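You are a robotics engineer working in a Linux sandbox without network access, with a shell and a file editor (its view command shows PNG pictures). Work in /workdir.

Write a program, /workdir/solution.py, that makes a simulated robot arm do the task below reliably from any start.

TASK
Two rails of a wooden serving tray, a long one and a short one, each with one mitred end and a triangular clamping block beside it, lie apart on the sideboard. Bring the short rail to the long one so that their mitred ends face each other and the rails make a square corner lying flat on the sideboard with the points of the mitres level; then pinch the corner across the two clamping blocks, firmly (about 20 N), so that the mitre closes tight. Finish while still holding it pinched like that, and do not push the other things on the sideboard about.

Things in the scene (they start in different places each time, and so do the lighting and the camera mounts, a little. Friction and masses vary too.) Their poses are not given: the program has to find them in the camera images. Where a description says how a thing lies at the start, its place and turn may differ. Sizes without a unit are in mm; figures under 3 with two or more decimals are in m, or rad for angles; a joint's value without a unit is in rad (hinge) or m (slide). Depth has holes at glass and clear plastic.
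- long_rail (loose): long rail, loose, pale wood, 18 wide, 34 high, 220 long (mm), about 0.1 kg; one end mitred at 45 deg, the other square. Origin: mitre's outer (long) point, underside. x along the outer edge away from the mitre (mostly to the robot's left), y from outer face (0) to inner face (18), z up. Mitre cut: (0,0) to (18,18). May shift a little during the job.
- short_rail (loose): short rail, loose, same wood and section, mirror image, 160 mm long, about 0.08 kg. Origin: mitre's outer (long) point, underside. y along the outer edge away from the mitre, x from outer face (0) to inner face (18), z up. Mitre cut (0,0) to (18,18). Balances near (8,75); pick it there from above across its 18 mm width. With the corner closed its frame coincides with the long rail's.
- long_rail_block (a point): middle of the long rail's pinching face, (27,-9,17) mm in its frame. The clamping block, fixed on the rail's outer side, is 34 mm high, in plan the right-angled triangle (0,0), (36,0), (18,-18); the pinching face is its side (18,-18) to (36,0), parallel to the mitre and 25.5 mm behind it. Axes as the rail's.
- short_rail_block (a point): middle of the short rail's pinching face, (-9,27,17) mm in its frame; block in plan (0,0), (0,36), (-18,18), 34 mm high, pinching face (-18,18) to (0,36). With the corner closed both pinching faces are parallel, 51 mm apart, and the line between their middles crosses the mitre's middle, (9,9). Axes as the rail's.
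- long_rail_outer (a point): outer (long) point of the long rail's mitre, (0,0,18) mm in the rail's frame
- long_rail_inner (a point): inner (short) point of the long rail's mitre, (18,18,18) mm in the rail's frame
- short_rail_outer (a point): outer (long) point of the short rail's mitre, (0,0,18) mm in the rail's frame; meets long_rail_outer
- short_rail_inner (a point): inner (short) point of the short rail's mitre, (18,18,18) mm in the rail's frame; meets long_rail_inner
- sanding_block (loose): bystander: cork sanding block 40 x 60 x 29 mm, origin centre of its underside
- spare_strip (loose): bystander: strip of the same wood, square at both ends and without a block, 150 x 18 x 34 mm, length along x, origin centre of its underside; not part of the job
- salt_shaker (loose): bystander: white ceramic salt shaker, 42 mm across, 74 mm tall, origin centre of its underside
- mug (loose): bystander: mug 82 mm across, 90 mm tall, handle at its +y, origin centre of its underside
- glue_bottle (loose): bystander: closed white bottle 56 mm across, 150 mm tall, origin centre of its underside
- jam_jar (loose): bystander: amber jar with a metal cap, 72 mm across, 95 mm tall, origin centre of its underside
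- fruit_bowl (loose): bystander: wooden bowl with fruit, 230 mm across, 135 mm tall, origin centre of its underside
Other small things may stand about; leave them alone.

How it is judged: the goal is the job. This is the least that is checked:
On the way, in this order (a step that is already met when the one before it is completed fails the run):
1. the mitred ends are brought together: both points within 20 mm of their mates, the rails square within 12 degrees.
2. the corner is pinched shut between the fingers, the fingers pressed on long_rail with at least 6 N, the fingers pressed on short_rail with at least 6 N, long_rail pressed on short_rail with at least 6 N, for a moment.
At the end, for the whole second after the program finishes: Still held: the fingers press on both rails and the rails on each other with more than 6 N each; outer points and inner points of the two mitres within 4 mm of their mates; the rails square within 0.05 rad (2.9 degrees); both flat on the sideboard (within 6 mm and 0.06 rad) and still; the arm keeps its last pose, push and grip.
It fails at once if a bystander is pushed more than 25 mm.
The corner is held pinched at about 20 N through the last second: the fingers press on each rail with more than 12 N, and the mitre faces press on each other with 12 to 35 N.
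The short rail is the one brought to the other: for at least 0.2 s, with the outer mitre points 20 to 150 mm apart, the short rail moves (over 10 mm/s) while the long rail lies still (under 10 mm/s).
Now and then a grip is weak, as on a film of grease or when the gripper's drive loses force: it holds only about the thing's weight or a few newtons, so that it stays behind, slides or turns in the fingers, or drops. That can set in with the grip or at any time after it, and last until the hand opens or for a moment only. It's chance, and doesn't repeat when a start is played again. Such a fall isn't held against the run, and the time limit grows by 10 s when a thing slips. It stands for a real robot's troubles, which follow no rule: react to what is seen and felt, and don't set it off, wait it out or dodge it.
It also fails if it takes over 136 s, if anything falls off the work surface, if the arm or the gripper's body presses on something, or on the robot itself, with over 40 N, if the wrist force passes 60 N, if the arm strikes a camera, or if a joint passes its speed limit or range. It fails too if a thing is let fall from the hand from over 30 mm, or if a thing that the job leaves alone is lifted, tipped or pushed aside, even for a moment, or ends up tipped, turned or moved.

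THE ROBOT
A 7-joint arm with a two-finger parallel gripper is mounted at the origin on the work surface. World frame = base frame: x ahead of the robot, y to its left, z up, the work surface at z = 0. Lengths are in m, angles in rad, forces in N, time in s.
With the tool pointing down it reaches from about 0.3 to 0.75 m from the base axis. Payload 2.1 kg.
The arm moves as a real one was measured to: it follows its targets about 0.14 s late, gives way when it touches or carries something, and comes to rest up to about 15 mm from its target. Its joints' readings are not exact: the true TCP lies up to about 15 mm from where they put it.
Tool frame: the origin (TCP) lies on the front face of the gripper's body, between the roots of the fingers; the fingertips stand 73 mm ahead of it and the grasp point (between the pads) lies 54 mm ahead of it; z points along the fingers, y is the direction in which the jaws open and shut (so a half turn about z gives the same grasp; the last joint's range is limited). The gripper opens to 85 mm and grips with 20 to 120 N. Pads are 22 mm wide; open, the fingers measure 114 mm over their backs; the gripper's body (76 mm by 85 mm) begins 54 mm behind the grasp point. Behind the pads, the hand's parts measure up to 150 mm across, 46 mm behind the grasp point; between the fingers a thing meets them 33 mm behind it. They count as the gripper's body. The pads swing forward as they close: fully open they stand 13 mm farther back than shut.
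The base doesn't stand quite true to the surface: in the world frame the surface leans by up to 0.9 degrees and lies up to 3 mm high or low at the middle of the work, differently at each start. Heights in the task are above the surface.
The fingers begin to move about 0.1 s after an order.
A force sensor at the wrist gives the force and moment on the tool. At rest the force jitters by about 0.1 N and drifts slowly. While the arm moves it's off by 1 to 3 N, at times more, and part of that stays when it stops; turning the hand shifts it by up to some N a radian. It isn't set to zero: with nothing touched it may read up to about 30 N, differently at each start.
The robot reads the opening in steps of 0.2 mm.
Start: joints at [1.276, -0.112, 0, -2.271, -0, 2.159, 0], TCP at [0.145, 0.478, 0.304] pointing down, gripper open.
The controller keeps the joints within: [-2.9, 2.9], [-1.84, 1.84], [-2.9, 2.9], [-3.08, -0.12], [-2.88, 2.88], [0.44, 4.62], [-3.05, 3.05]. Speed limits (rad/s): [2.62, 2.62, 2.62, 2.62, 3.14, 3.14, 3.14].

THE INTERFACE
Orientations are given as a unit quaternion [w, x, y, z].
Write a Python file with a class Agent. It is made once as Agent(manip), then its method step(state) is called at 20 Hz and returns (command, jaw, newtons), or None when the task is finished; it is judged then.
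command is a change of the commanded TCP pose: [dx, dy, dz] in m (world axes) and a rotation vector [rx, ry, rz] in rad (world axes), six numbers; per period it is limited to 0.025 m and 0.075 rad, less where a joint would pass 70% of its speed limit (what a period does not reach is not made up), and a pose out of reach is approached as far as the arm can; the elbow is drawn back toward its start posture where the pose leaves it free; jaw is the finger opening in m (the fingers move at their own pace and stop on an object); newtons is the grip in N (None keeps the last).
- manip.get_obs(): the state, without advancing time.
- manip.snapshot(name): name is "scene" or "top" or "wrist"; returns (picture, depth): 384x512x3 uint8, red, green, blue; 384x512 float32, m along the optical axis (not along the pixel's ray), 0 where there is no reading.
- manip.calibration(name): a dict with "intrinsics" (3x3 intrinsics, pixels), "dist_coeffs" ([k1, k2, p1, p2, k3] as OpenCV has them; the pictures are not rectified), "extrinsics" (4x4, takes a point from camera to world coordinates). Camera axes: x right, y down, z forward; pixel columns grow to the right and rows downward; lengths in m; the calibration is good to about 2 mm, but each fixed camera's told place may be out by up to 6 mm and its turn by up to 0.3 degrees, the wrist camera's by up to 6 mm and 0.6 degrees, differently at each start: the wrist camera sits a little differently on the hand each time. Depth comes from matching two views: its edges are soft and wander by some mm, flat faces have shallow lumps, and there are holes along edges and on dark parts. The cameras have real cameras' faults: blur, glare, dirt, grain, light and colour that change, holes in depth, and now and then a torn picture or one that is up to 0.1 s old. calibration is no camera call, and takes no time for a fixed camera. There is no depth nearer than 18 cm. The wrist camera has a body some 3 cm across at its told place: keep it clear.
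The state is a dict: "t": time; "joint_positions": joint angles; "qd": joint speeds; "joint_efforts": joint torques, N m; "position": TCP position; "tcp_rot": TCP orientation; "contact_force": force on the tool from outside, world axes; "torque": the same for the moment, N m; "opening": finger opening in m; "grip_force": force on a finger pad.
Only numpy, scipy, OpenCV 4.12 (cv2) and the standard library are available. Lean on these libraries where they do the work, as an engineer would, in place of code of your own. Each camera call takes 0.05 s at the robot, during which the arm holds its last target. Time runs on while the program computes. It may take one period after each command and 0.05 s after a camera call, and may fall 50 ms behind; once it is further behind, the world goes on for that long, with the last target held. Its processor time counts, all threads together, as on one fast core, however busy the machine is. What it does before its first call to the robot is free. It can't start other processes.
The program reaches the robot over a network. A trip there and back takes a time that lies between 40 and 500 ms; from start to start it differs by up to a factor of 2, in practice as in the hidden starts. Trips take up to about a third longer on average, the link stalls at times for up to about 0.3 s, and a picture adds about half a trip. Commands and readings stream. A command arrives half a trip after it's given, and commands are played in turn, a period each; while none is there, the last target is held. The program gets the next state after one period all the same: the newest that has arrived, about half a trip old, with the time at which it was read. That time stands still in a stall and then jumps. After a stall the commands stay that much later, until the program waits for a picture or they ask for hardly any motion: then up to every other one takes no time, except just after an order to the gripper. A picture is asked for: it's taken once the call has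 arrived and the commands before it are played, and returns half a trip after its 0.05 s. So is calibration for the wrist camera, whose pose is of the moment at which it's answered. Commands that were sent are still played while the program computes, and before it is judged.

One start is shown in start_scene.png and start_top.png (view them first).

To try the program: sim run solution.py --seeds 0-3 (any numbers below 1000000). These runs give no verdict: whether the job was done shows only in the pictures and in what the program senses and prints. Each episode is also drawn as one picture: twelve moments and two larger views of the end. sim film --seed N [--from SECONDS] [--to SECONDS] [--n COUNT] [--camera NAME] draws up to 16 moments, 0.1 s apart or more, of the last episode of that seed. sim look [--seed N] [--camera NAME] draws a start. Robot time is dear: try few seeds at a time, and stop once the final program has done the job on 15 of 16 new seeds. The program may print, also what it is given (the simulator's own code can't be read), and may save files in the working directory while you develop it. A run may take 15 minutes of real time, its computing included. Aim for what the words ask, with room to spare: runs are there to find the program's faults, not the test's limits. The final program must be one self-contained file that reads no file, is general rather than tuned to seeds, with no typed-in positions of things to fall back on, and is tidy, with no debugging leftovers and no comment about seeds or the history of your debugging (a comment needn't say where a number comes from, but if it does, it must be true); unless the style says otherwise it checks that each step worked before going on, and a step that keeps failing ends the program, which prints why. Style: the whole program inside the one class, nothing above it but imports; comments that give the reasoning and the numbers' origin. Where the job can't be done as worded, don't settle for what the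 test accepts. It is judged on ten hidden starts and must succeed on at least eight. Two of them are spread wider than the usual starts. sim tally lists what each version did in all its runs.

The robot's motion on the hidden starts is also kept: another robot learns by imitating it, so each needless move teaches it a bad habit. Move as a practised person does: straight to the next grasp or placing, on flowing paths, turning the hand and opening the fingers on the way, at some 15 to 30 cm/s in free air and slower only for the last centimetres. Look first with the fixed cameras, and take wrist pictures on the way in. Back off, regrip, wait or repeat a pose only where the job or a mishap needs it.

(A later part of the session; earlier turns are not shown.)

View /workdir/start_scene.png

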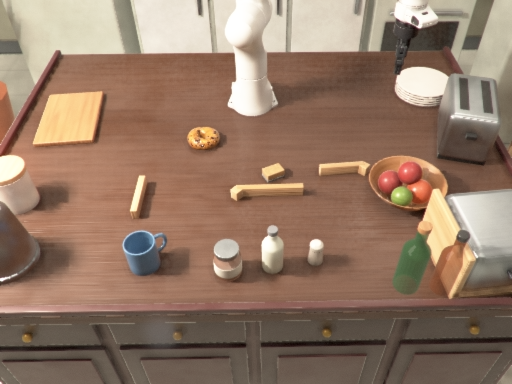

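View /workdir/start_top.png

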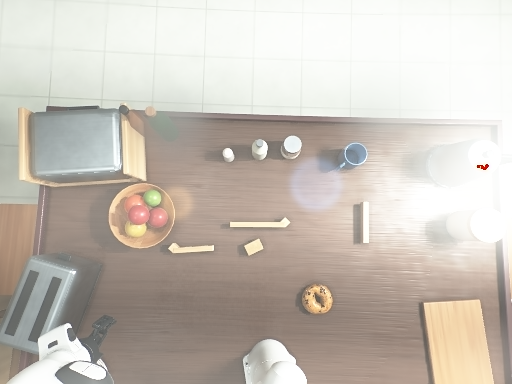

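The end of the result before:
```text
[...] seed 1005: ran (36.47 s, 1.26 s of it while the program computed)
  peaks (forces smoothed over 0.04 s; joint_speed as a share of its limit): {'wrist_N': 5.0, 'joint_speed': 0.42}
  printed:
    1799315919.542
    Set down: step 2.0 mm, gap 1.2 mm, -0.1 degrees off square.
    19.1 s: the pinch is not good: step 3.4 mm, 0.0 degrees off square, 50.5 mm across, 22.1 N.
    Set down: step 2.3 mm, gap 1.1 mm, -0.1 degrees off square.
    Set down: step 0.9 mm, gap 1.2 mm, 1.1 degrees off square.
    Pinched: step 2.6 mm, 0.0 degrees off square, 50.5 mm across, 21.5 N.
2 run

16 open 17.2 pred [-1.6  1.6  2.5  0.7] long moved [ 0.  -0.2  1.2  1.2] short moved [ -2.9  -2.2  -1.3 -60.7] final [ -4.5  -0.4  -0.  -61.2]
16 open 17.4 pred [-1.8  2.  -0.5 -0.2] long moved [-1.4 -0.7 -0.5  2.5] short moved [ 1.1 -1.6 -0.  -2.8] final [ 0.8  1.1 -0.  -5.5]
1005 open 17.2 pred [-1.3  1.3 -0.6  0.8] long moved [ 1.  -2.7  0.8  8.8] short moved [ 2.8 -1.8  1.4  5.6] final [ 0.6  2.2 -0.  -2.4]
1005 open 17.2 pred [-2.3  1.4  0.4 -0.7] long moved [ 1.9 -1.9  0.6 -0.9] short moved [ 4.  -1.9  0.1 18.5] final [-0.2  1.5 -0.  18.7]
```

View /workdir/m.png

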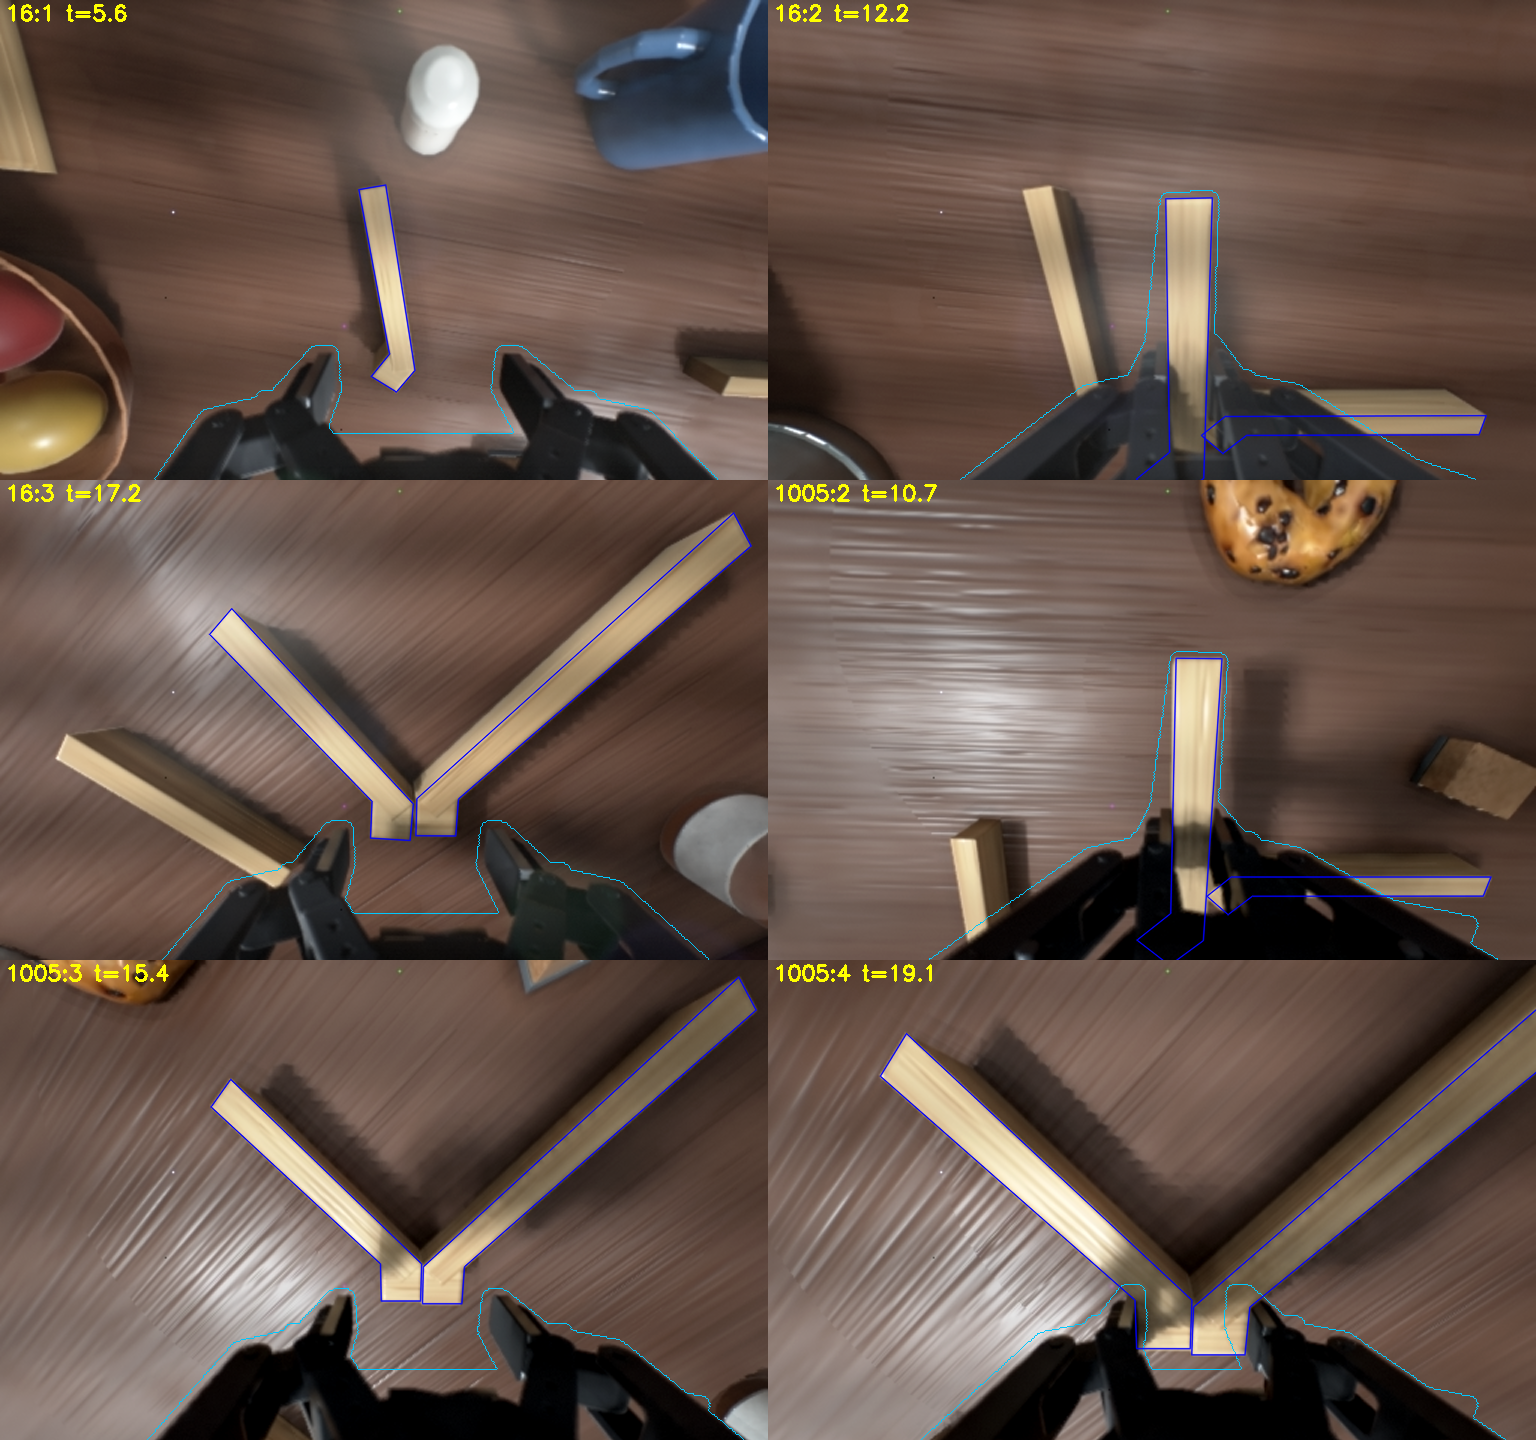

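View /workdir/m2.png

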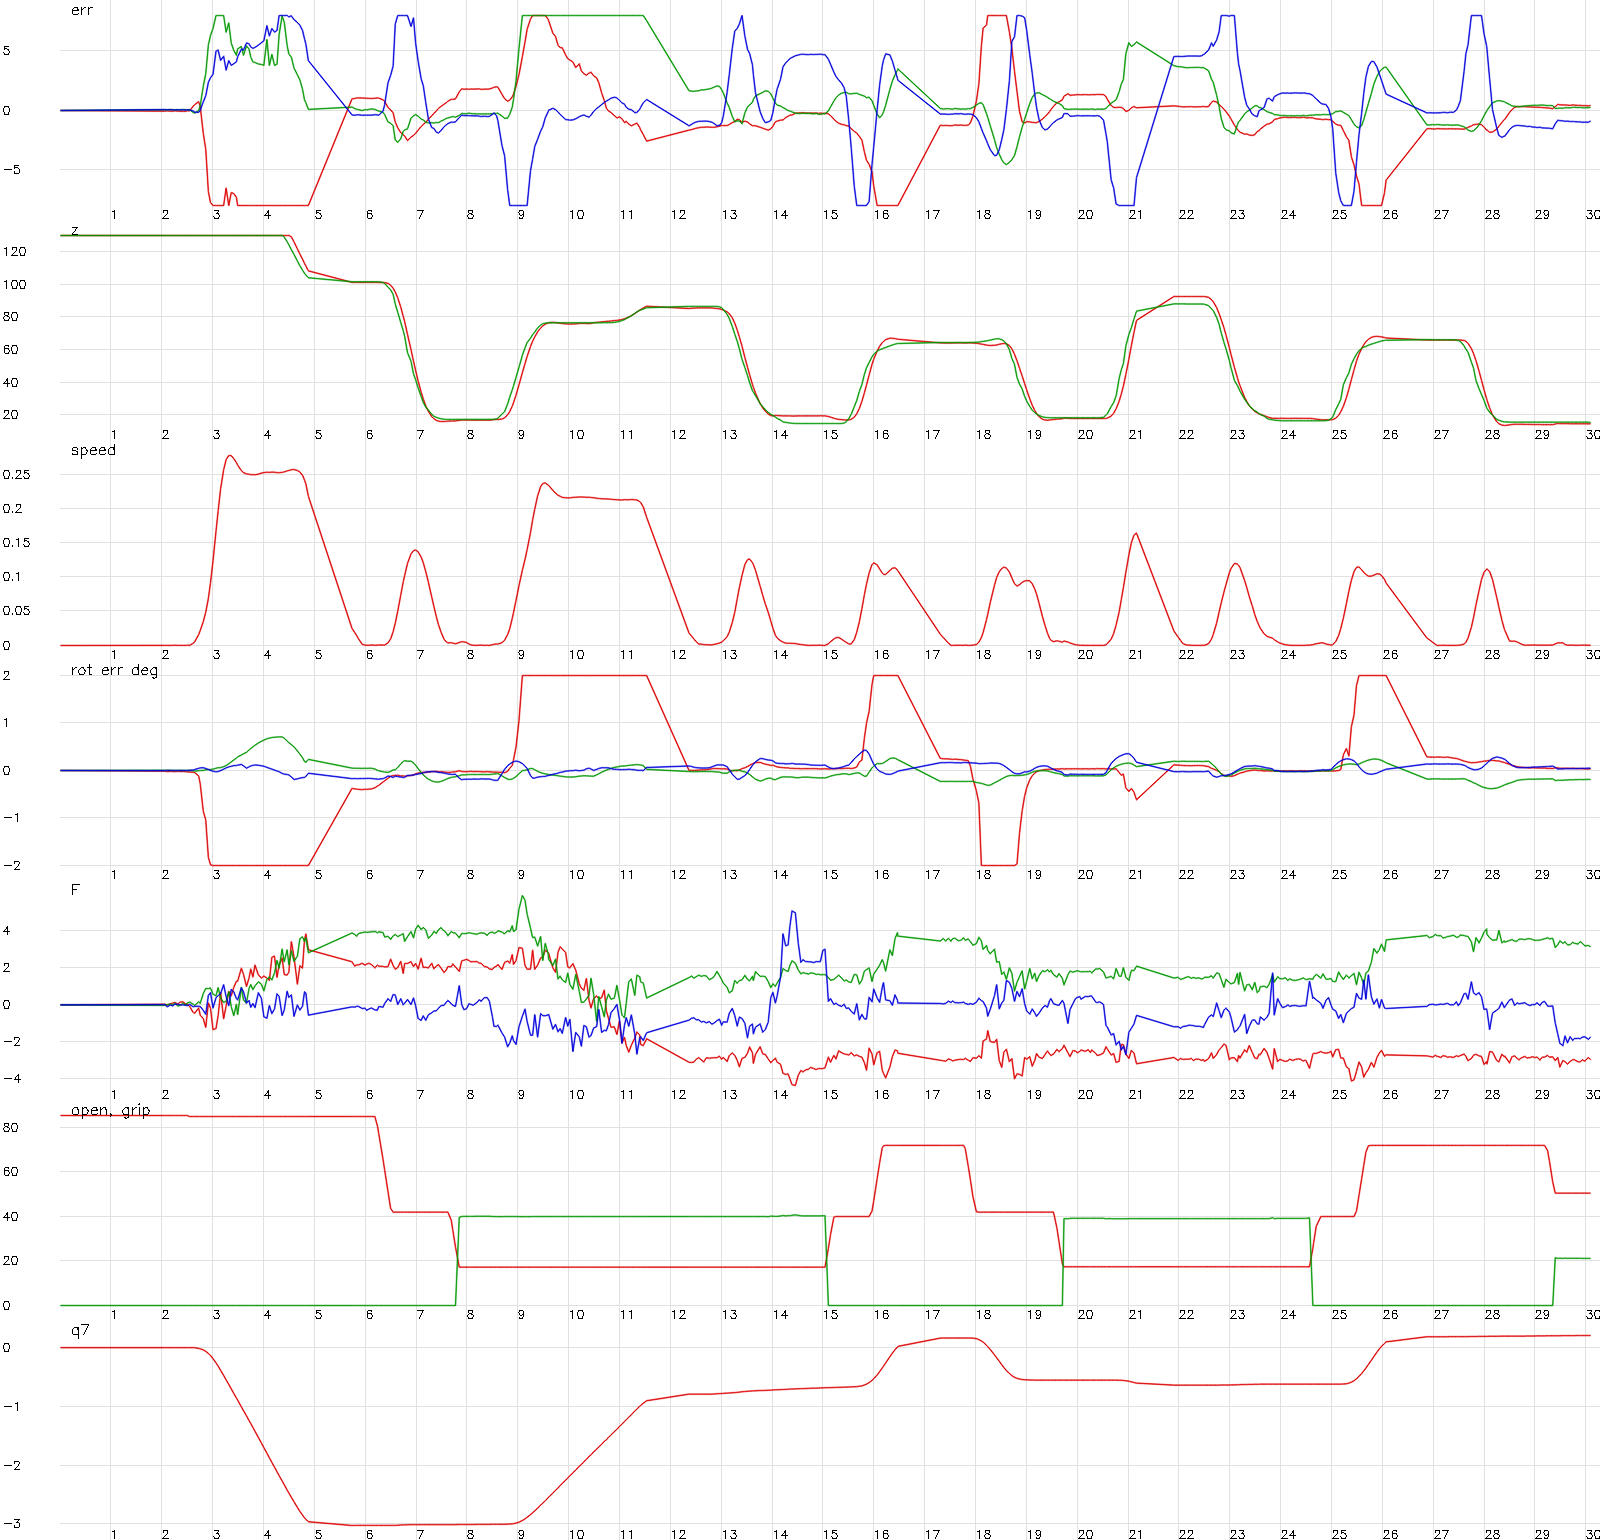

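```bash
cd /workdir && cat solution.py && sim tally solution.py | tail -30
```

```text
from collections import deque
from types import SimpleNamespace

import cv2
import numpy as np
from scipy.optimize import least_squares
from scipy.spatial.transform import Rotation


class Agent:
    """Carries the short rail to the long one, sets it down mitre to mitre and pinches the corner.

    The top camera finds the rails and maps what stands about. It and the arm disagree by up to 25 mm, so
    each fine move is aimed from a wrist picture taken on the way in, where those errors cancel.

    Poses are 4x4 matrices in the world as the joint readings tell it. Paths are made of 'stations':
    (x, y, z of the shut fingertips, yaw, tilt about x, tilt about y, jaw order).
    """

    # The rails as the task gives them. Outlines run counter-clockwise; 'mitre' numbers the mitred side.
    HEIGHT = 0.034
    LONG = SimpleNamespace(
        name="long rail", length=0.22, heading=0.0, centre=np.array([0.11, 0.009, 0]), mitre=5,
        outline=1e-3 * np.array([[0, 0], [18, -18], [36, 0], [220, 0], [220, 18], [18, 18]]))
    SHORT = SimpleNamespace(
        name="short rail", length=0.16, heading=np.pi / 2, centre=np.array([0.009, 0.08, 0]), mitre=0,
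        outline=1e-3 * np.array([[0, 0], [18, 18], [18, 160], [0, 160], [0, 36], [-18, 18]]))
    BALANCE = 0.075                                     # along the short rail
    MITRE = np.array([0.009, 0.009, 0.018])             # middle of either mitre
    ALONG = np.array([1, 1, 0]) / np.sqrt(2)            # along the mitre, toward the inner point
    APART = np.array([-1, 1, 0]) / np.sqrt(2)           # square to it, from the long rail to the short
    RAIL_WIDTH, CORNER_WIDTH = 0.018, 0.051

    # The hand.
    TIP = 0.073                 # shut fingertips ahead of the TCP
    TIP_HEIGHT = 0.010          # pads take 24 mm of a rail, and a 6 mm camera error still spares the sideboard
    CARRY_GRIP, PINCH_GRIP = 40.0, 20.0
    CARRY_HEIGHT = 0.06         # of the rail's underside: 26 mm over the other rail and the sanding block

    # The arm is a Franka: modified Denavit-Hartenberg rows (a, d, sine of alpha), checked against the readings.
    LINKS = ((0, 0.333, 0), (0, 0, -1), (0, 0.316, 1), (0.0825, 0, 1), (-0.0825, 0.384, -1), (0, 0, 1), (0.088, 0, 1))
    FLANGE, TOOL = 0.107, 0.2078
    # It acts as joint springs plus a spring at the flange, pulling against dry friction in each joint. These
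    # springs reproduce its logged torques; friction and elbow pull were fitted to logged moves.
    JOINT_SPRING = np.diag([40.0, 30, 50, 25, 35, 25, 10])
    FLANGE_SPRING = np.diag([400.0, 400, 400, 15, 15, 15])
    FRICTION = np.array([0.81, 1.39, 0.45, 0.93, 0.87, 0.40, 0.39])
    FRICTION_BIAS = np.array([-0.42, -1.19, -0.22, 0.39, 0.13, -0.02, 0.04])
    ELBOW_PULL = 0.035 * np.array([0, 1, 1, 1, 1, 1, 0])

    PERIOD = 0.05
    FAST, NEAR, SLOW = 0.26, 0.14, 0.04     # m/s: in free air, going down or up, over the last centimetre
    TURN = 1.3                              # rad/s, under the 1.5 that a command may ask for
    TRIES = 5                               # of up to 20 s each, within the 136 s allowed

    class Mishap(Exception):
        """A step did not work."""

    def __init__(self, manip):
        self.manip = manip
        self.job = self.run()
        self.states = deque(maxlen=12)
        self.grip = self.CARRY_GRIP
        self.holding = False

    def step(self, state):
        self.states.append(state)
        return next(self.job, None)

    # ------------------------------------------------------------------ the job

    def run(self):
        """Each step checks itself. After a mishap the job is taken up at the first step that no longer holds."""
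        try:
            self.survey()
        except self.Mishap as why:
            print(f"Stopped: {why}.")
            return
        seen = placed = False       # the short rail has just been measured; it lies at the corner
        for _ in range(self.TRIES):
            try:
                if self.short is None:
                    seen = placed = False
                    yield from self.find_short_again()
                if not placed:
                    if not seen:
                        yield from self.approach()
                    yield from self.pick()
                    yield from self.carry()
                    yield from self.set_down()
                placed, seen = (yield from self.inspect_corner()), True
                if placed:
                    yield from self.pinch()
                    return
            except self.Mishap as why:
                print(f"{self.states[-1]['t']:.1f} s: {why}.")
                seen = False
                yield from self.let_go()
        print(f"Stopped: the corner is not pinched after {self.TRIES} tries.")

    def survey(self):
        """Before moving: learn the link's delay and the wrist camera's place, find the rails, map the rest."""
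        state = self.states[-1]
        self.home = self.joints = np.array(state["joint_positions"])
        self.ordered = self.tcp()
        self.here = self.station(self.ordered, state["opening"])
        self.velocity = np.zeros(6)
        self.sliding = -self.FRICTION_BIAS / self.FRICTION      # the springs are slack at the start
        self.lens = self.manip.calibration("wrist")
        # That call took one trip; the arm follows 0.14 s late and needs as long again to come to rest.
        self.delay = np.clip(self.manip.get_obs()["t"] - state["t"] + 0.3, 0.45, 0.9)
        self.mount = np.linalg.inv(self.ordered) @ self.lens["extrinsics"]
        self.correct_mount()
        for name in ("top", "top", "scene"):
            view = self.fixed_view(name)
            self.long = self.find(view, self.LONG)
            self.short = None if self.long is None else self.find(view, self.SHORT, self.long)
            if self.short is not None:
                break
        else:
            raise self.Mishap("the fixed cameras do not show both rails")
        self.table = view.table
        self.map_obstacles(view)
        # The short rail's middle line at its goal, from where it is clear of the long rail, must be free.
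        place = self.apply(self.long, np.linspace([0.009, 0.05, 0], [0.009, self.SHORT.length, 0], 12))
        if self.mapped_distances(place)[:, 0].min() < 0.006:
            raise self.Mishap("something lies where the short rail has to go")

    def approach(self):
        """Go over the short rail and measure it."""
        # The picture is taken 9 cm up the line of approach, or higher if that keeps the hand 25 mm from things.
        # The fingers stay wide until then, so that the mitre and block show between them and prove the rail.
        wide = np.r_[self.plan_grasp()[:6], 0.085]
        ways = [self.path(*self.up_to(0.07), (self.backed(wide, height), self.FAST))
                for height in (0.09, 0.12, 0.15, 0.18)]
        yield from self.follow(self.clearest(ways, 0.025))
        expected, self.short = self.short, None     # lost, unless the picture shows it
        self.short, = yield from self.look((self.SHORT, expected, 0.03), sides=5)
        self.register(self.short, self.mapped_short)

    def pick(self):
        """Grasp the short rail where it balances, with the wrist camera over its square end."""
        grasp = self.plan_grasp()
        yield from self.follow(self.path((self.backed(grasp, 0.05), self.NEAR), (self.backed(grasp, 0.012), self.NEAR),
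                                         (grasp, self.SLOW)), guarded=True)
        yield from self.take_hold()

    def take_hold(self):
        """Shut the fingers on the short rail and note how it then sits in the hand."""
        # Taken at a lean, the rail may stay cocked between the pads and hold them up to 6 mm wider.
        yield from self.close(self.CARRY_GRIP, self.RAIL_WIDTH - 0.003, self.RAIL_WIDTH + 0.006)
        # The pads centre the rail and turn it parallel to them; it keeps its place along them and its pitch.
        rail = np.linalg.inv(self.tcp()) @ self.short
        top = np.array([0.009, self.BALANCE, self.HEIGHT])
        pitch = self.pose(rotvec=(0, np.arcsin(rail[2, 1]), 0))
        square = np.linalg.inv(self.pointing_down(-np.pi / 2))
        self.in_hand = self.pose(self.apply(rail, top) * [1, 0, 1]) @ pitch @ square @ self.pose(-top)
        self.holding = True

    def carry(self):
        """Bring the rail over its place and see it and the long rail in one picture. The hand hides the mitres,
        but both square ends show: from 7 cm up and a little toward the outer point, the long rail's far half
        stands clear of the knuckles."""
        over = self.docked(0.014, 0.07, step=-0.014)
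        # Low ways first, as a rail that slips has less far to fall: up, out to the height, across, and in.
        ways = []
        for height in self.CARRY_HEIGHT + np.arange(0, 0.13, 0.02):
            for lift in (0.6 * height, height):
                up = self.backed(self.here, lift)
                high = self.docked(0.014, height, step=-0.014)
                out, late = up + 0.15 * (high - up), up + 0.8 * (high - up)
                out[2] = late[2] = high[2]
                ways.append(self.path((up, self.NEAR), (out, self.FAST), (late, self.FAST), (over, self.FAST)))
        yield from self.follow(self.clearest(ways, 0.016))
        self.long, = yield from self.look((self.LONG, self.long, 0.025))
        self.register(self.long, self.mapped_long)

    def set_down(self):
        """Lower the rail while closing the gap, and let go once it stands on the sideboard, level with its mate."""
        # The arm is soft: aiming 2 mm under the surface presses with about 1.5 N. The rail lands about a
        # millimetre nearer than aimed; the pinch closes the rest, whereas touching here would swing the long rail.
        depth, gap = -0.002, 0.002
        legs = [(self.docked(0.010, 0.03, step=-0.003), self.NEAR), (self.docked(0.005, 0.009), 0.08)]
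        if self.states[-1]["opening"] > self.RAIL_WIDTH + 0.0005:
            yield from self.regrip()
            legs = [(self.docked(0.008, 0.004), self.SLOW)]
        before = self.force()
        yield from self.follow(self.path(*legs, (self.docked(gap, 0.003), 0.025), (self.docked(gap, depth), 0.02)),
                               guarded=True)
        aimed = self.apply(self.hand(self.here) @ self.in_hand, self.MITRE)
        for _ in range(4):
            yield from self.come_to_rest()
            miss = self.apply(self.tcp() @ self.in_hand, self.MITRE) - aimed
            step, apart = np.array([self.ALONG, self.APART]) @ self.long[:3, :3].T @ miss
            held_up = self.station(self.tcp(), 0)[2] - self.here[2]
            if held_up < 0.0007 and (self.force() - before)[2] < 1.0:
                yield from self.nudge([0, 0, -0.003])
            elif abs(step) > 0.0012 or apart > 0.002:
                yield from self.nudge(-miss * [1, 1, 0])
            else:
                break
        self.short = self.laid_on(self.table, self.tcp() @ self.in_hand)
        self.holding = False
        self.here[6] = 0.04
        yield from self.hold(0.25)

    def regrip(self):
        """A cocked rail would snap round on touching down. Stand it short of the mitre and take it squarely."""
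        down = self.path((self.docked(0.014, 0.012), self.NEAR), (self.docked(0.014, -0.002), self.SLOW))
        yield from self.follow(down, guarded=True)
        self.holding, self.here[6] = False, 0.03
        self.short = self.laid_on(self.table, self.hand(self.here) @ self.in_hand)
        deeper = self.backed(self.here, self.TIP_HEIGHT - self.tip_height(self.here))
        yield from self.follow(self.path((deeper, self.SLOW)))
        yield from self.take_hold()

    def inspect_corner(self):
        """Move over the corner and measure it. True if the pinch will do the rest."""
        # 6 cm up, the sideboard is just far enough from the camera to give depth.
        over = self.backed(self.plan_pinch(), 0.05)
        yield from self.follow(self.path(*self.up_to(0.05), (over, self.FAST)))
        expected, self.short = self.short, None
        self.long, self.short = yield from self.look((self.LONG, self.long, 0.01), (self.SHORT, expected, 0.01),
                                                     sides=4, joined=True)
        step, gap, angle = self.corner()
        print(f"Set down: step {step * 1e3:.1f} mm, gap {gap * 1e3:.1f} mm, "
              f"{np.degrees(angle):.1f} degrees off square.")
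        # The pinch closes a gap and squares the flat faces, but friction keeps a step along the mitre as it is.
        return abs(step) < 0.0022 and gap < 0.005 and abs(angle) < 0.07

    def pinch(self):
        """Close on the two blocks, and check by width, force and sight that the mitre is shut."""
        goal = self.plan_pinch()
        yield from self.follow(self.path((self.backed(goal, 0.04), self.NEAR), (self.backed(goal, 0.012), self.NEAR),
                                         (goal, self.SLOW)), guarded=True)
        # Off centre, the first finger to touch would shove the whole corner.
        for _ in range(3):
            yield from self.come_to_rest()
            miss = self.station(self.tcp(), 0)[:3] - goal[:3]
            if np.hypot(*miss[:2]) < 0.0015:
                break
            yield from self.nudge(-miss)
        # Taking up the grip lifts the corner by about a millimetre; a couple of newtons seat it again.
        seat = [0, 0, -0.003]
        for _ in range(3):
            yield from self.close(self.PINCH_GRIP, self.CORNER_WIDTH - 0.002, self.CORNER_WIDTH + 0.001)
            yield from self.nudge(seat)
            seat = [0, 0, 0]
            try:
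                self.long, self.short = yield from self.look((self.LONG, self.long, 0.004),
                                                             (self.SHORT, self.short, 0.004), joined=True)
            except self.Mishap:
                print("The pinched corner cannot be made out; going by the picture before the pinch.")
            step, _, angle = self.corner()
            state = self.manip.get_obs()
            report = (f"step {step * 1e3:.1f} mm, {np.degrees(angle):.1f} degrees off square, "
                      f"{state['opening'] * 1e3:.1f} mm across, {state['grip_force']:.1f} N")
            if abs(step) > 0.003 or abs(angle) > 0.035:
                break
            if self.firm(state):
                print(f"Pinched: {report}.")
                return
            yield from self.reopen(state)
        raise self.Mishap(f"the pinch is not good: {report}")

    def close(self, newtons, least, most):
        """Shut the fingers and check that they stop between these openings and press with this force."""
        self.open_width, self.grip = self.here[6], newtons
        for _ in range(3):
            self.here[6] = 0.0
            yield from self.hold(self.delay)
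            for _ in range(int(1.0 / self.PERIOD)):
                yield from self.hold(self.PERIOD)
                old, new = self.states[-3], self.states[-1]
< truncated lines 275-650 >
...in its width (to some 5 mm and 0.06 rad), so
        they are taken from the grasp unless the picture says that it has slid down or turned by more."""
        expected = self.search(view, self.SHORT, self.tcp() @ self.in_hand, 0.012, 0.0)
        free, shares = self.fit(view, self.SHORT, expected, lift=0.01, pitch=0.15)
        change = np.linalg.inv(expected) @ free
        sunk = self.apply(change, [0.009, self.BALANCE, self.HEIGHT])[2] - self.HEIGHT
        if sunk < -0.005 or abs(change[2, 1]) > 0.1:
            return free, shares
        return self.fit(view, self.SHORT, expected)

    def make_view(self, picture, depth, lens, camera, yellow):
        """A picture reduced to paleness, with its depth as points and as heights over the sideboard. Counting
        yellowness as pale tells the wood from the white glare on the sideboard."""
        green, blue = np.float32(picture[..., 1]), np.float32(picture[..., 2])
        view = SimpleNamespace(pale=cv2.GaussianBlur(green + yellow * (green - blue), (0, 0), 0.7), camera=camera,
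                               K=lens["intrinsics"], k1=lens["dist_coeffs"][0], table=None,
                               hidden=np.zeros(depth.shape, np.uint8))
        rays = cv2.initInverseRectificationMap(view.K, lens["dist_coeffs"], np.eye(3), np.eye(3), depth.shape[::-1],
                                               cv2.CV_32FC2)[0]
        view.cloud = self.apply(camera, np.dstack([rays * depth[..., None], depth]))
        view.cloud[depth == 0] = np.nan
        # The sideboard is the plane through most of the points near z = 0 within reach of the arm.
        points = view.cloud[::4, ::4].reshape(-1, 3)
        points = points[(abs(points[:, 2]) < 0.04) & (np.linalg.norm(points[:, :2], axis=1) < 0.85)]
        if len(points) > 2000:
            A = np.c_[points[:, :2], np.ones(len(points))]
            plane = np.array([0, 0, np.median(points[:, 2])])
            for band in (0.012, 0.008, 0.005, 0.004):
                near = abs(A @ plane - points[:, 2]) < band
                plane = np.linalg.lstsq(A[near], points[near, 2], rcond=None)[0]
            view.table = self.pose((0, 0, plane[2]), (plane[1], -plane[0], 0))
            view.height = np.float32(view.cloud[..., 2] - view.cloud[..., :2] @ plane[:2] - plane[2])
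        return view

    def find(self, view, rail, long=None, new=False):
        """Find a rail anywhere in a view (not on the long rail; if 'new', not on anything mapped), or None.
        Depth shows bars of its size; the picture's edges tell which has the mitre and block, and at which end."""
        if view.table is None:
            return None
        cell, corner = 0.004, np.array([0.1, -0.65])
        grid = np.stack(np.meshgrid(np.arange(190), np.arange(325)), -1) * cell + corner
        pixels = self.project(view, self.apply(view.table, np.dstack([grid, np.full(grid.shape[:2], self.HEIGHT)])))
        height = self.sample(view.height, pixels, np.nan, cv2.INTER_NEAREST)
        top = np.float32(np.nan_to_num(np.interp(height, [0.008, 0.026, 0.044, 0.056], [0, 1, 1, 0]), nan=0.3))
        if long is not None:
            outline = self.apply(np.linalg.inv(view.table) @ long, np.c_[self.LONG.outline, np.zeros(6)])[:, :2]
            cv2.fillPoly(top, [np.int32(np.round((outline - corner) / cell))], 0)
        if new:
            top[self.mapped_distances(grid)[..., 0] < 0.015] = 0
        angles = np.radians(np.arange(0, 180, 5))
        x, y = np.meshgrid(*[np.arange(-32, 33) * cell] * 2)
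        scores = []
        for a in angles:
            beyond = np.maximum(abs(x * np.cos(a) + y * np.sin(a)) - rail.length / 2,
                                abs(y * np.cos(a) - x * np.sin(a)) - self.RAIL_WIDTH / 2)
            bar, ring = beyond < 0, abs(beyond - 0.012) < 0.006
            scores.append(cv2.filter2D(top, -1, np.float32(bar / bar.sum() - ring / ring.sum())))
        best, which = np.max(scores, 0), np.argmax(scores, 0)
        results = [(0, None)] * 2
        for _ in range(3):
            _, bar_score, _, (col, row) = cv2.minMaxLoc(best)
            if bar_score < 0.4:
                break
            cv2.circle(best, (col, row), 15, 0, -1)
            for flip in (0, np.pi):
                heading = angles[which[row, col]] + flip - rail.heading
                T = view.table @ self.pose((*grid[row, col], 0), (0, 0, heading)) @ self.pose(-rail.centre)
                T, shares = self.fit(view, rail, self.search(view, rail, T, 0.03 if new else 0.014, 0.05), strict=True)
                results.append((shares.sum() / max(len(shares), 5) + 0.5 * bar_score, T))
        # On recorded pictures the right pose scored 1.15 to 1.45, well ahead of the next, while the spare strip
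        # scored up to 1.2, much the same either way round. A new bar has no such rival and may be partly hidden.
        (score, T), (runner_up, _) = sorted(results, key=lambda result: -result[0])[:2]
        return T if score + min(score - runner_up, 0.3) > (1.1 if new else 1.35) else None

    def search(self, view, rail, T, reach, turn, joined=False):
        """Slide and turn the rail in its plane to where its edges best lie on the picture's."""
        e = self.edges(view, rail, T, 0.012, joined)
        if len(e.points) < 8:
            return T
        smooth = cv2.GaussianBlur(view.pale, (0, 0), 0.9)
        slope = np.dstack([cv2.Sobel(smooth, -1, 1, 0), cv2.Sobel(smooth, -1, 0, 1)]) / 8
        slope[view.hidden > 0] = 0
        # Steps of 2 pixels or 2 mm, whichever is less, cannot jump over a blurred edge.
        pixel = np.linalg.norm(self.apply(T, rail.centre) - view.camera[:3, 3]) / view.K[0, 0]
        grid = np.linspace(-reach, reach, 2 * int(np.ceil(reach / min(2 * pixel, 0.002))) + 1)
        shifts = np.stack(np.meshgrid(grid, grid, 0), -1).reshape(-1, 1, 3)
        turns = [self.pose(rail.centre, (0, 0, a)) @ self.pose(-rail.centre)
                 for a in np.linspace(-turn, turn, 2 * int(np.ceil(turn / 0.025)) + 1)]
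        drops = np.array([-(self.sample(slope, self.project(view, self.apply(T, self.apply(R, e.points) + shifts)))
                            * e.normal).sum(-1) for R in turns])
        scores = np.tanh(drops / (np.percentile(abs(drops), 95) + 0.5)) @ (1 / e.doubt)
        i, j = np.unravel_index(scores.argmax(), scores.shape)
        return T @ self.pose(shifts[j, 0]) @ turns[i]

    def fit(self, view, rail, T, lift=1e-5, pitch=1e-5, joined=False, strict=False):
        """Refine a pose on edges found to a fraction of a pixel. 'lift' and 'pitch' say how far height and turn
        about x may differ from T's. Returns the pose and, for each side in sight, the share of it that fits:
        if 'strict', clearly and within a pixel, as is needed to tell one bar from another from afar."""
        pivot = rail.centre + [0, 0, self.HEIGHT]
        # Unknowns: shift, turn, and the pixels by which blur makes pale wood look larger.
        x, spread = np.zeros(7), np.array([0.01, 0.01, lift, pitch, 1e-5, 0.1, 0.3])

        def moved(x):
            return T @ self.pose(pivot + x[:3], x[3:6]) @ self.pose(-pivot)

        def misses(x):
            return ((found - self.project(view, self.apply(moved(x), e.points))) * e.normal).sum(1) - x[6]

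        def residuals(x):
            m = misses(x) / e.doubt     # Cauchy loss on the edges only, not on the priors
            return np.r_[np.sign(m) * np.sqrt(np.log1p(m * m)) * weight, x / spread]

        for window in (4, 2.5, 2):
            e = self.edges(view, rail, moved(x), 0.004, joined)
            if len(e.points) < 15:
                return T, np.zeros(1)
            found, drop = self.trace(view, e, window)
            strong = np.percentile(drop, 75)
            weight = np.clip(drop / max(0.6 * strong, 12), 0, 1)
            x = least_squares(residuals, x, x_scale=spread, method="lm", max_nfev=50, xtol=1e-3, ftol=1e-3).x
        if strict:
            good = (abs(misses(x)) < 1.0) * np.clip(2 * weight, 0, 1)
        else:
            # An edge in the hand's shadow is faint but counts; the sideboard's grain, a few grey levels, does not.
            good = (abs(misses(x)) < e.doubt + 0.3) * np.clip(drop / max(0.15 * strong, 6), 0, 1)
        sides = [side for side in np.unique(e.side) if (e.side == side).sum() >= 3]
        return moved(x), np.array([max(good[e.line == line].mean() for line in np.unique(e.line[e.side == side]))
                                   for side in sides])

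    def trace(self, view, e, window):
        """The steepest drop in paleness within 'window' pixels across each edge point: its place and its size."""
        offsets = np.arange(-window - 1, window + 1.01, 0.25)
        across = e.pixels[:, None] + offsets[:, None] * e.normal[:, None]
        profile = sum(self.sample(view.pale, across + k * e.tangent[:, None]) for k in (-1.5, 0, 1.5)) / 3
        drop, offsets = profile[:, :-4] - profile[:, 4:], offsets[2:-2]
        # A side face may be lighter or darker than what borders it.
        for line in np.unique(e.line[e.side_face]):
            mean = drop[e.line == line].mean(0)
            drop[e.line == line] *= -1 if -mean.min() > 1.5 * mean.max() else 1
        k = np.clip((drop * np.exp(-(offsets / (2 * window)) ** 2)).argmax(1), 2, len(offsets) - 3)
        before, peak, after = (drop[np.arange(len(k)), k + d] for d in (-2, 0, 2))
        vertex = np.clip(0.25 * (after - before) / np.maximum(2 * peak - before - after, 1e-3), -0.5, 0.5)
        return e.pixels + (offsets[k] + vertex)[:, None] * e.normal, peak

    def edges(self, view, rail, T, spacing, joined):
        """Points on those edges of the rail at T that the camera sees, with their directions in the picture."""
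        eye = self.apply(np.linalg.inv(T), view.camera[:3, 3])
        rows = []
        for side, (a, b) in enumerate(zip(rail.outline, np.roll(rail.outline, -1, 0))):
            if joined and side == rail.mitre:
                continue
            length = np.linalg.norm(b - a)
            along = (b - a) / length
            out = np.array([along[1], -along[0]])
            # The side face's width in pixels. Where it shows there are two edges; under 3 they blur into one,
            # which may lie anywhere on the face. Each line is (height, uncertainty in pixels).
            distance = np.linalg.norm(eye - [*(a + b) / 2, 0])
            width = out @ (eye[:2] - a) / eye[2] * self.HEIGHT * view.K[0, 0] / distance
            lines = ([(self.HEIGHT, 0.7)] if width < 0 else [(self.HEIGHT / 2, 0.7 + 0.5 * width)] if width < 3
                     else [(self.HEIGHT, 0.8), (0, 1.0)])
            rows += [[*(a + s * along), z, *along, 0, *out, 0, doubt, width >= 3, side, 2 * side + (z == 0)]
                     for z, doubt in lines for s in np.linspace(0.003, length - 0.003, max(5, int(length / spacing)))]
        rows = np.array(rows)
        pixels, ahead, beside = (self.project(view, self.apply(T, rows[:, :3] + 1e-3 * d))
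                                 for d in (0, rows[:, 3:6], rows[:, 6:9]))
        tangent = (ahead - pixels) / np.linalg.norm(ahead - pixels, axis=1, keepdims=True)
        normal = tangent[:, ::-1] * [1, -1]
        normal *= np.sign(((beside - pixels) * normal).sum(1, keepdims=True))
        seen = self.sample(view.hidden, pixels[None], 1, cv2.INTER_NEAREST)[0] == 0
        seen &= np.all((pixels > 5) & (pixels < np.array(view.pale.shape[::-1]) - 6), axis=1)
        rows = rows[seen]
        return SimpleNamespace(points=rows[:, :3], doubt=rows[:, 9], side_face=rows[:, 10] > 0, side=rows[:, 11],
                               line=rows[:, 12], pixels=pixels[seen], normal=normal[seen], tangent=tangent[seen])

    @staticmethod
    def project(view, points):
        """Pixels of world points. The cameras' only distortion term is k1."""
        p = (points - view.camera[:3, 3]) @ view.camera[:3, :3]
        n = p[..., :2] / np.maximum(p[..., 2:], 0.01)
        return n * (1 + view.k1 * (n * n).sum(-1, keepdims=True)) * np.diag(view.K)[:2] + view.K[:2, 2]

    @staticmethod
    def sample(image, pixels, outside=0, mode=cv2.INTER_LINEAR):
        return cv2.remap(image, np.float32(pixels), None, mode, borderValue=outside)

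    # ------------------------------------------------------------------ rigid bodies

    @staticmethod
    def pose(position=(0, 0, 0), rotvec=(0, 0, 0)):
        T = np.eye(4)
        T[:3, :3], T[:3, 3] = cv2.Rodrigues(np.array(rotvec, float))[0], position
        return T

    @staticmethod
    def apply(T, points):
        return np.asarray(points) @ T[:3, :3].T + T[:3, 3]

    @staticmethod
    def yaw(T):
        return np.arctan2(T[1, 0], T[0, 0])

    @staticmethod
    def twist(start, end):
        return np.r_[end[:3, 3] - start[:3, 3], Rotation.from_matrix(end[:3, :3] @ start[:3, :3].T).as_rotvec()]

    def displaced(self, T, twist):
        return self.pose(T[:3, 3] + twist[:3], twist[3:]) @ self.pose(-T[:3, 3]) @ T

    def pointing_down(self, yaw):
        return self.pose(rotvec=(0, 0, yaw)) @ np.diag([1.0, -1, -1, 1])

    def laid_on(self, table, T):
        """The pose with T's place and heading that lies flat on the sideboard."""
        local = np.linalg.inv(table) @ T
        return table @ self.pose((*local[:2, 3], 0), (0, 0, self.yaw(local)))
versions 1-3: 24 runs
version 4, dev.py: 2 runs, on seeds 4-5; peak wrist force 11 N, highest fall 0 mm, largest shift of a thing to be left alone 292 mm
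version 5, dev.py: 4 runs, on seeds 2,5,13,15; peak wrist force 15 N, highest fall 0 mm, largest shift of a thing to be left alone 4 mm
version 6, dev.py: 4 runs, on seeds 11,13,15,32; peak wrist force 12 N, highest fall 0 mm, largest shift of a thing to be left alone 0 mm
version 7, dev.py: 8 runs, on seeds 100-107; peak wrist force 8 N, highest fall 0 mm, largest shift of a thing to be left alone 0 mm
version 8, devf1.py: 1 runs, on seeds 100; peak wrist force 5 N, highest fall 0 mm, largest shift of a thing to be left alone 0 mm
version 9, devf26.py: 2 runs, on seeds 105-106; peak wrist force 4 N, highest fall 53 mm, largest shift of a thing to be left alone 2 mm
version 10, devf38.py: 2 runs, on seeds 101,104; peak wrist force 5 N, highest fall 47 mm, largest shift of a thing to be left alone 0 mm
version 11, dev.py: 8 runs, on seeds 106,200-206; peak wrist force 7 N, highest fall 0 mm, largest shift of a thing to be left alone 0 mm
version 12, dev.py: 2 runs, on seeds 1,16; peak wrist force 8 N, highest fall 0 mm, largest shift of a thing to be left alone 0 mm
version 13, devw.py: 1 runs, on seeds 24; peak wrist force 6 N, highest fall 0 mm, largest shift of a thing to be left alone 0 mm
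version 14, solution.py as it stands: 9 runs, on seeds 16,1000-1007; peak wrist force 9 N, highest fall 0 mm, largest shift of a thing to be left alone 0 mm
version 15, dev.py: 2 runs, on seeds 16,1005; peak wrist force 6 N, highest fall 0 mm, largest shift of a thing to be left alone 0 mm
```

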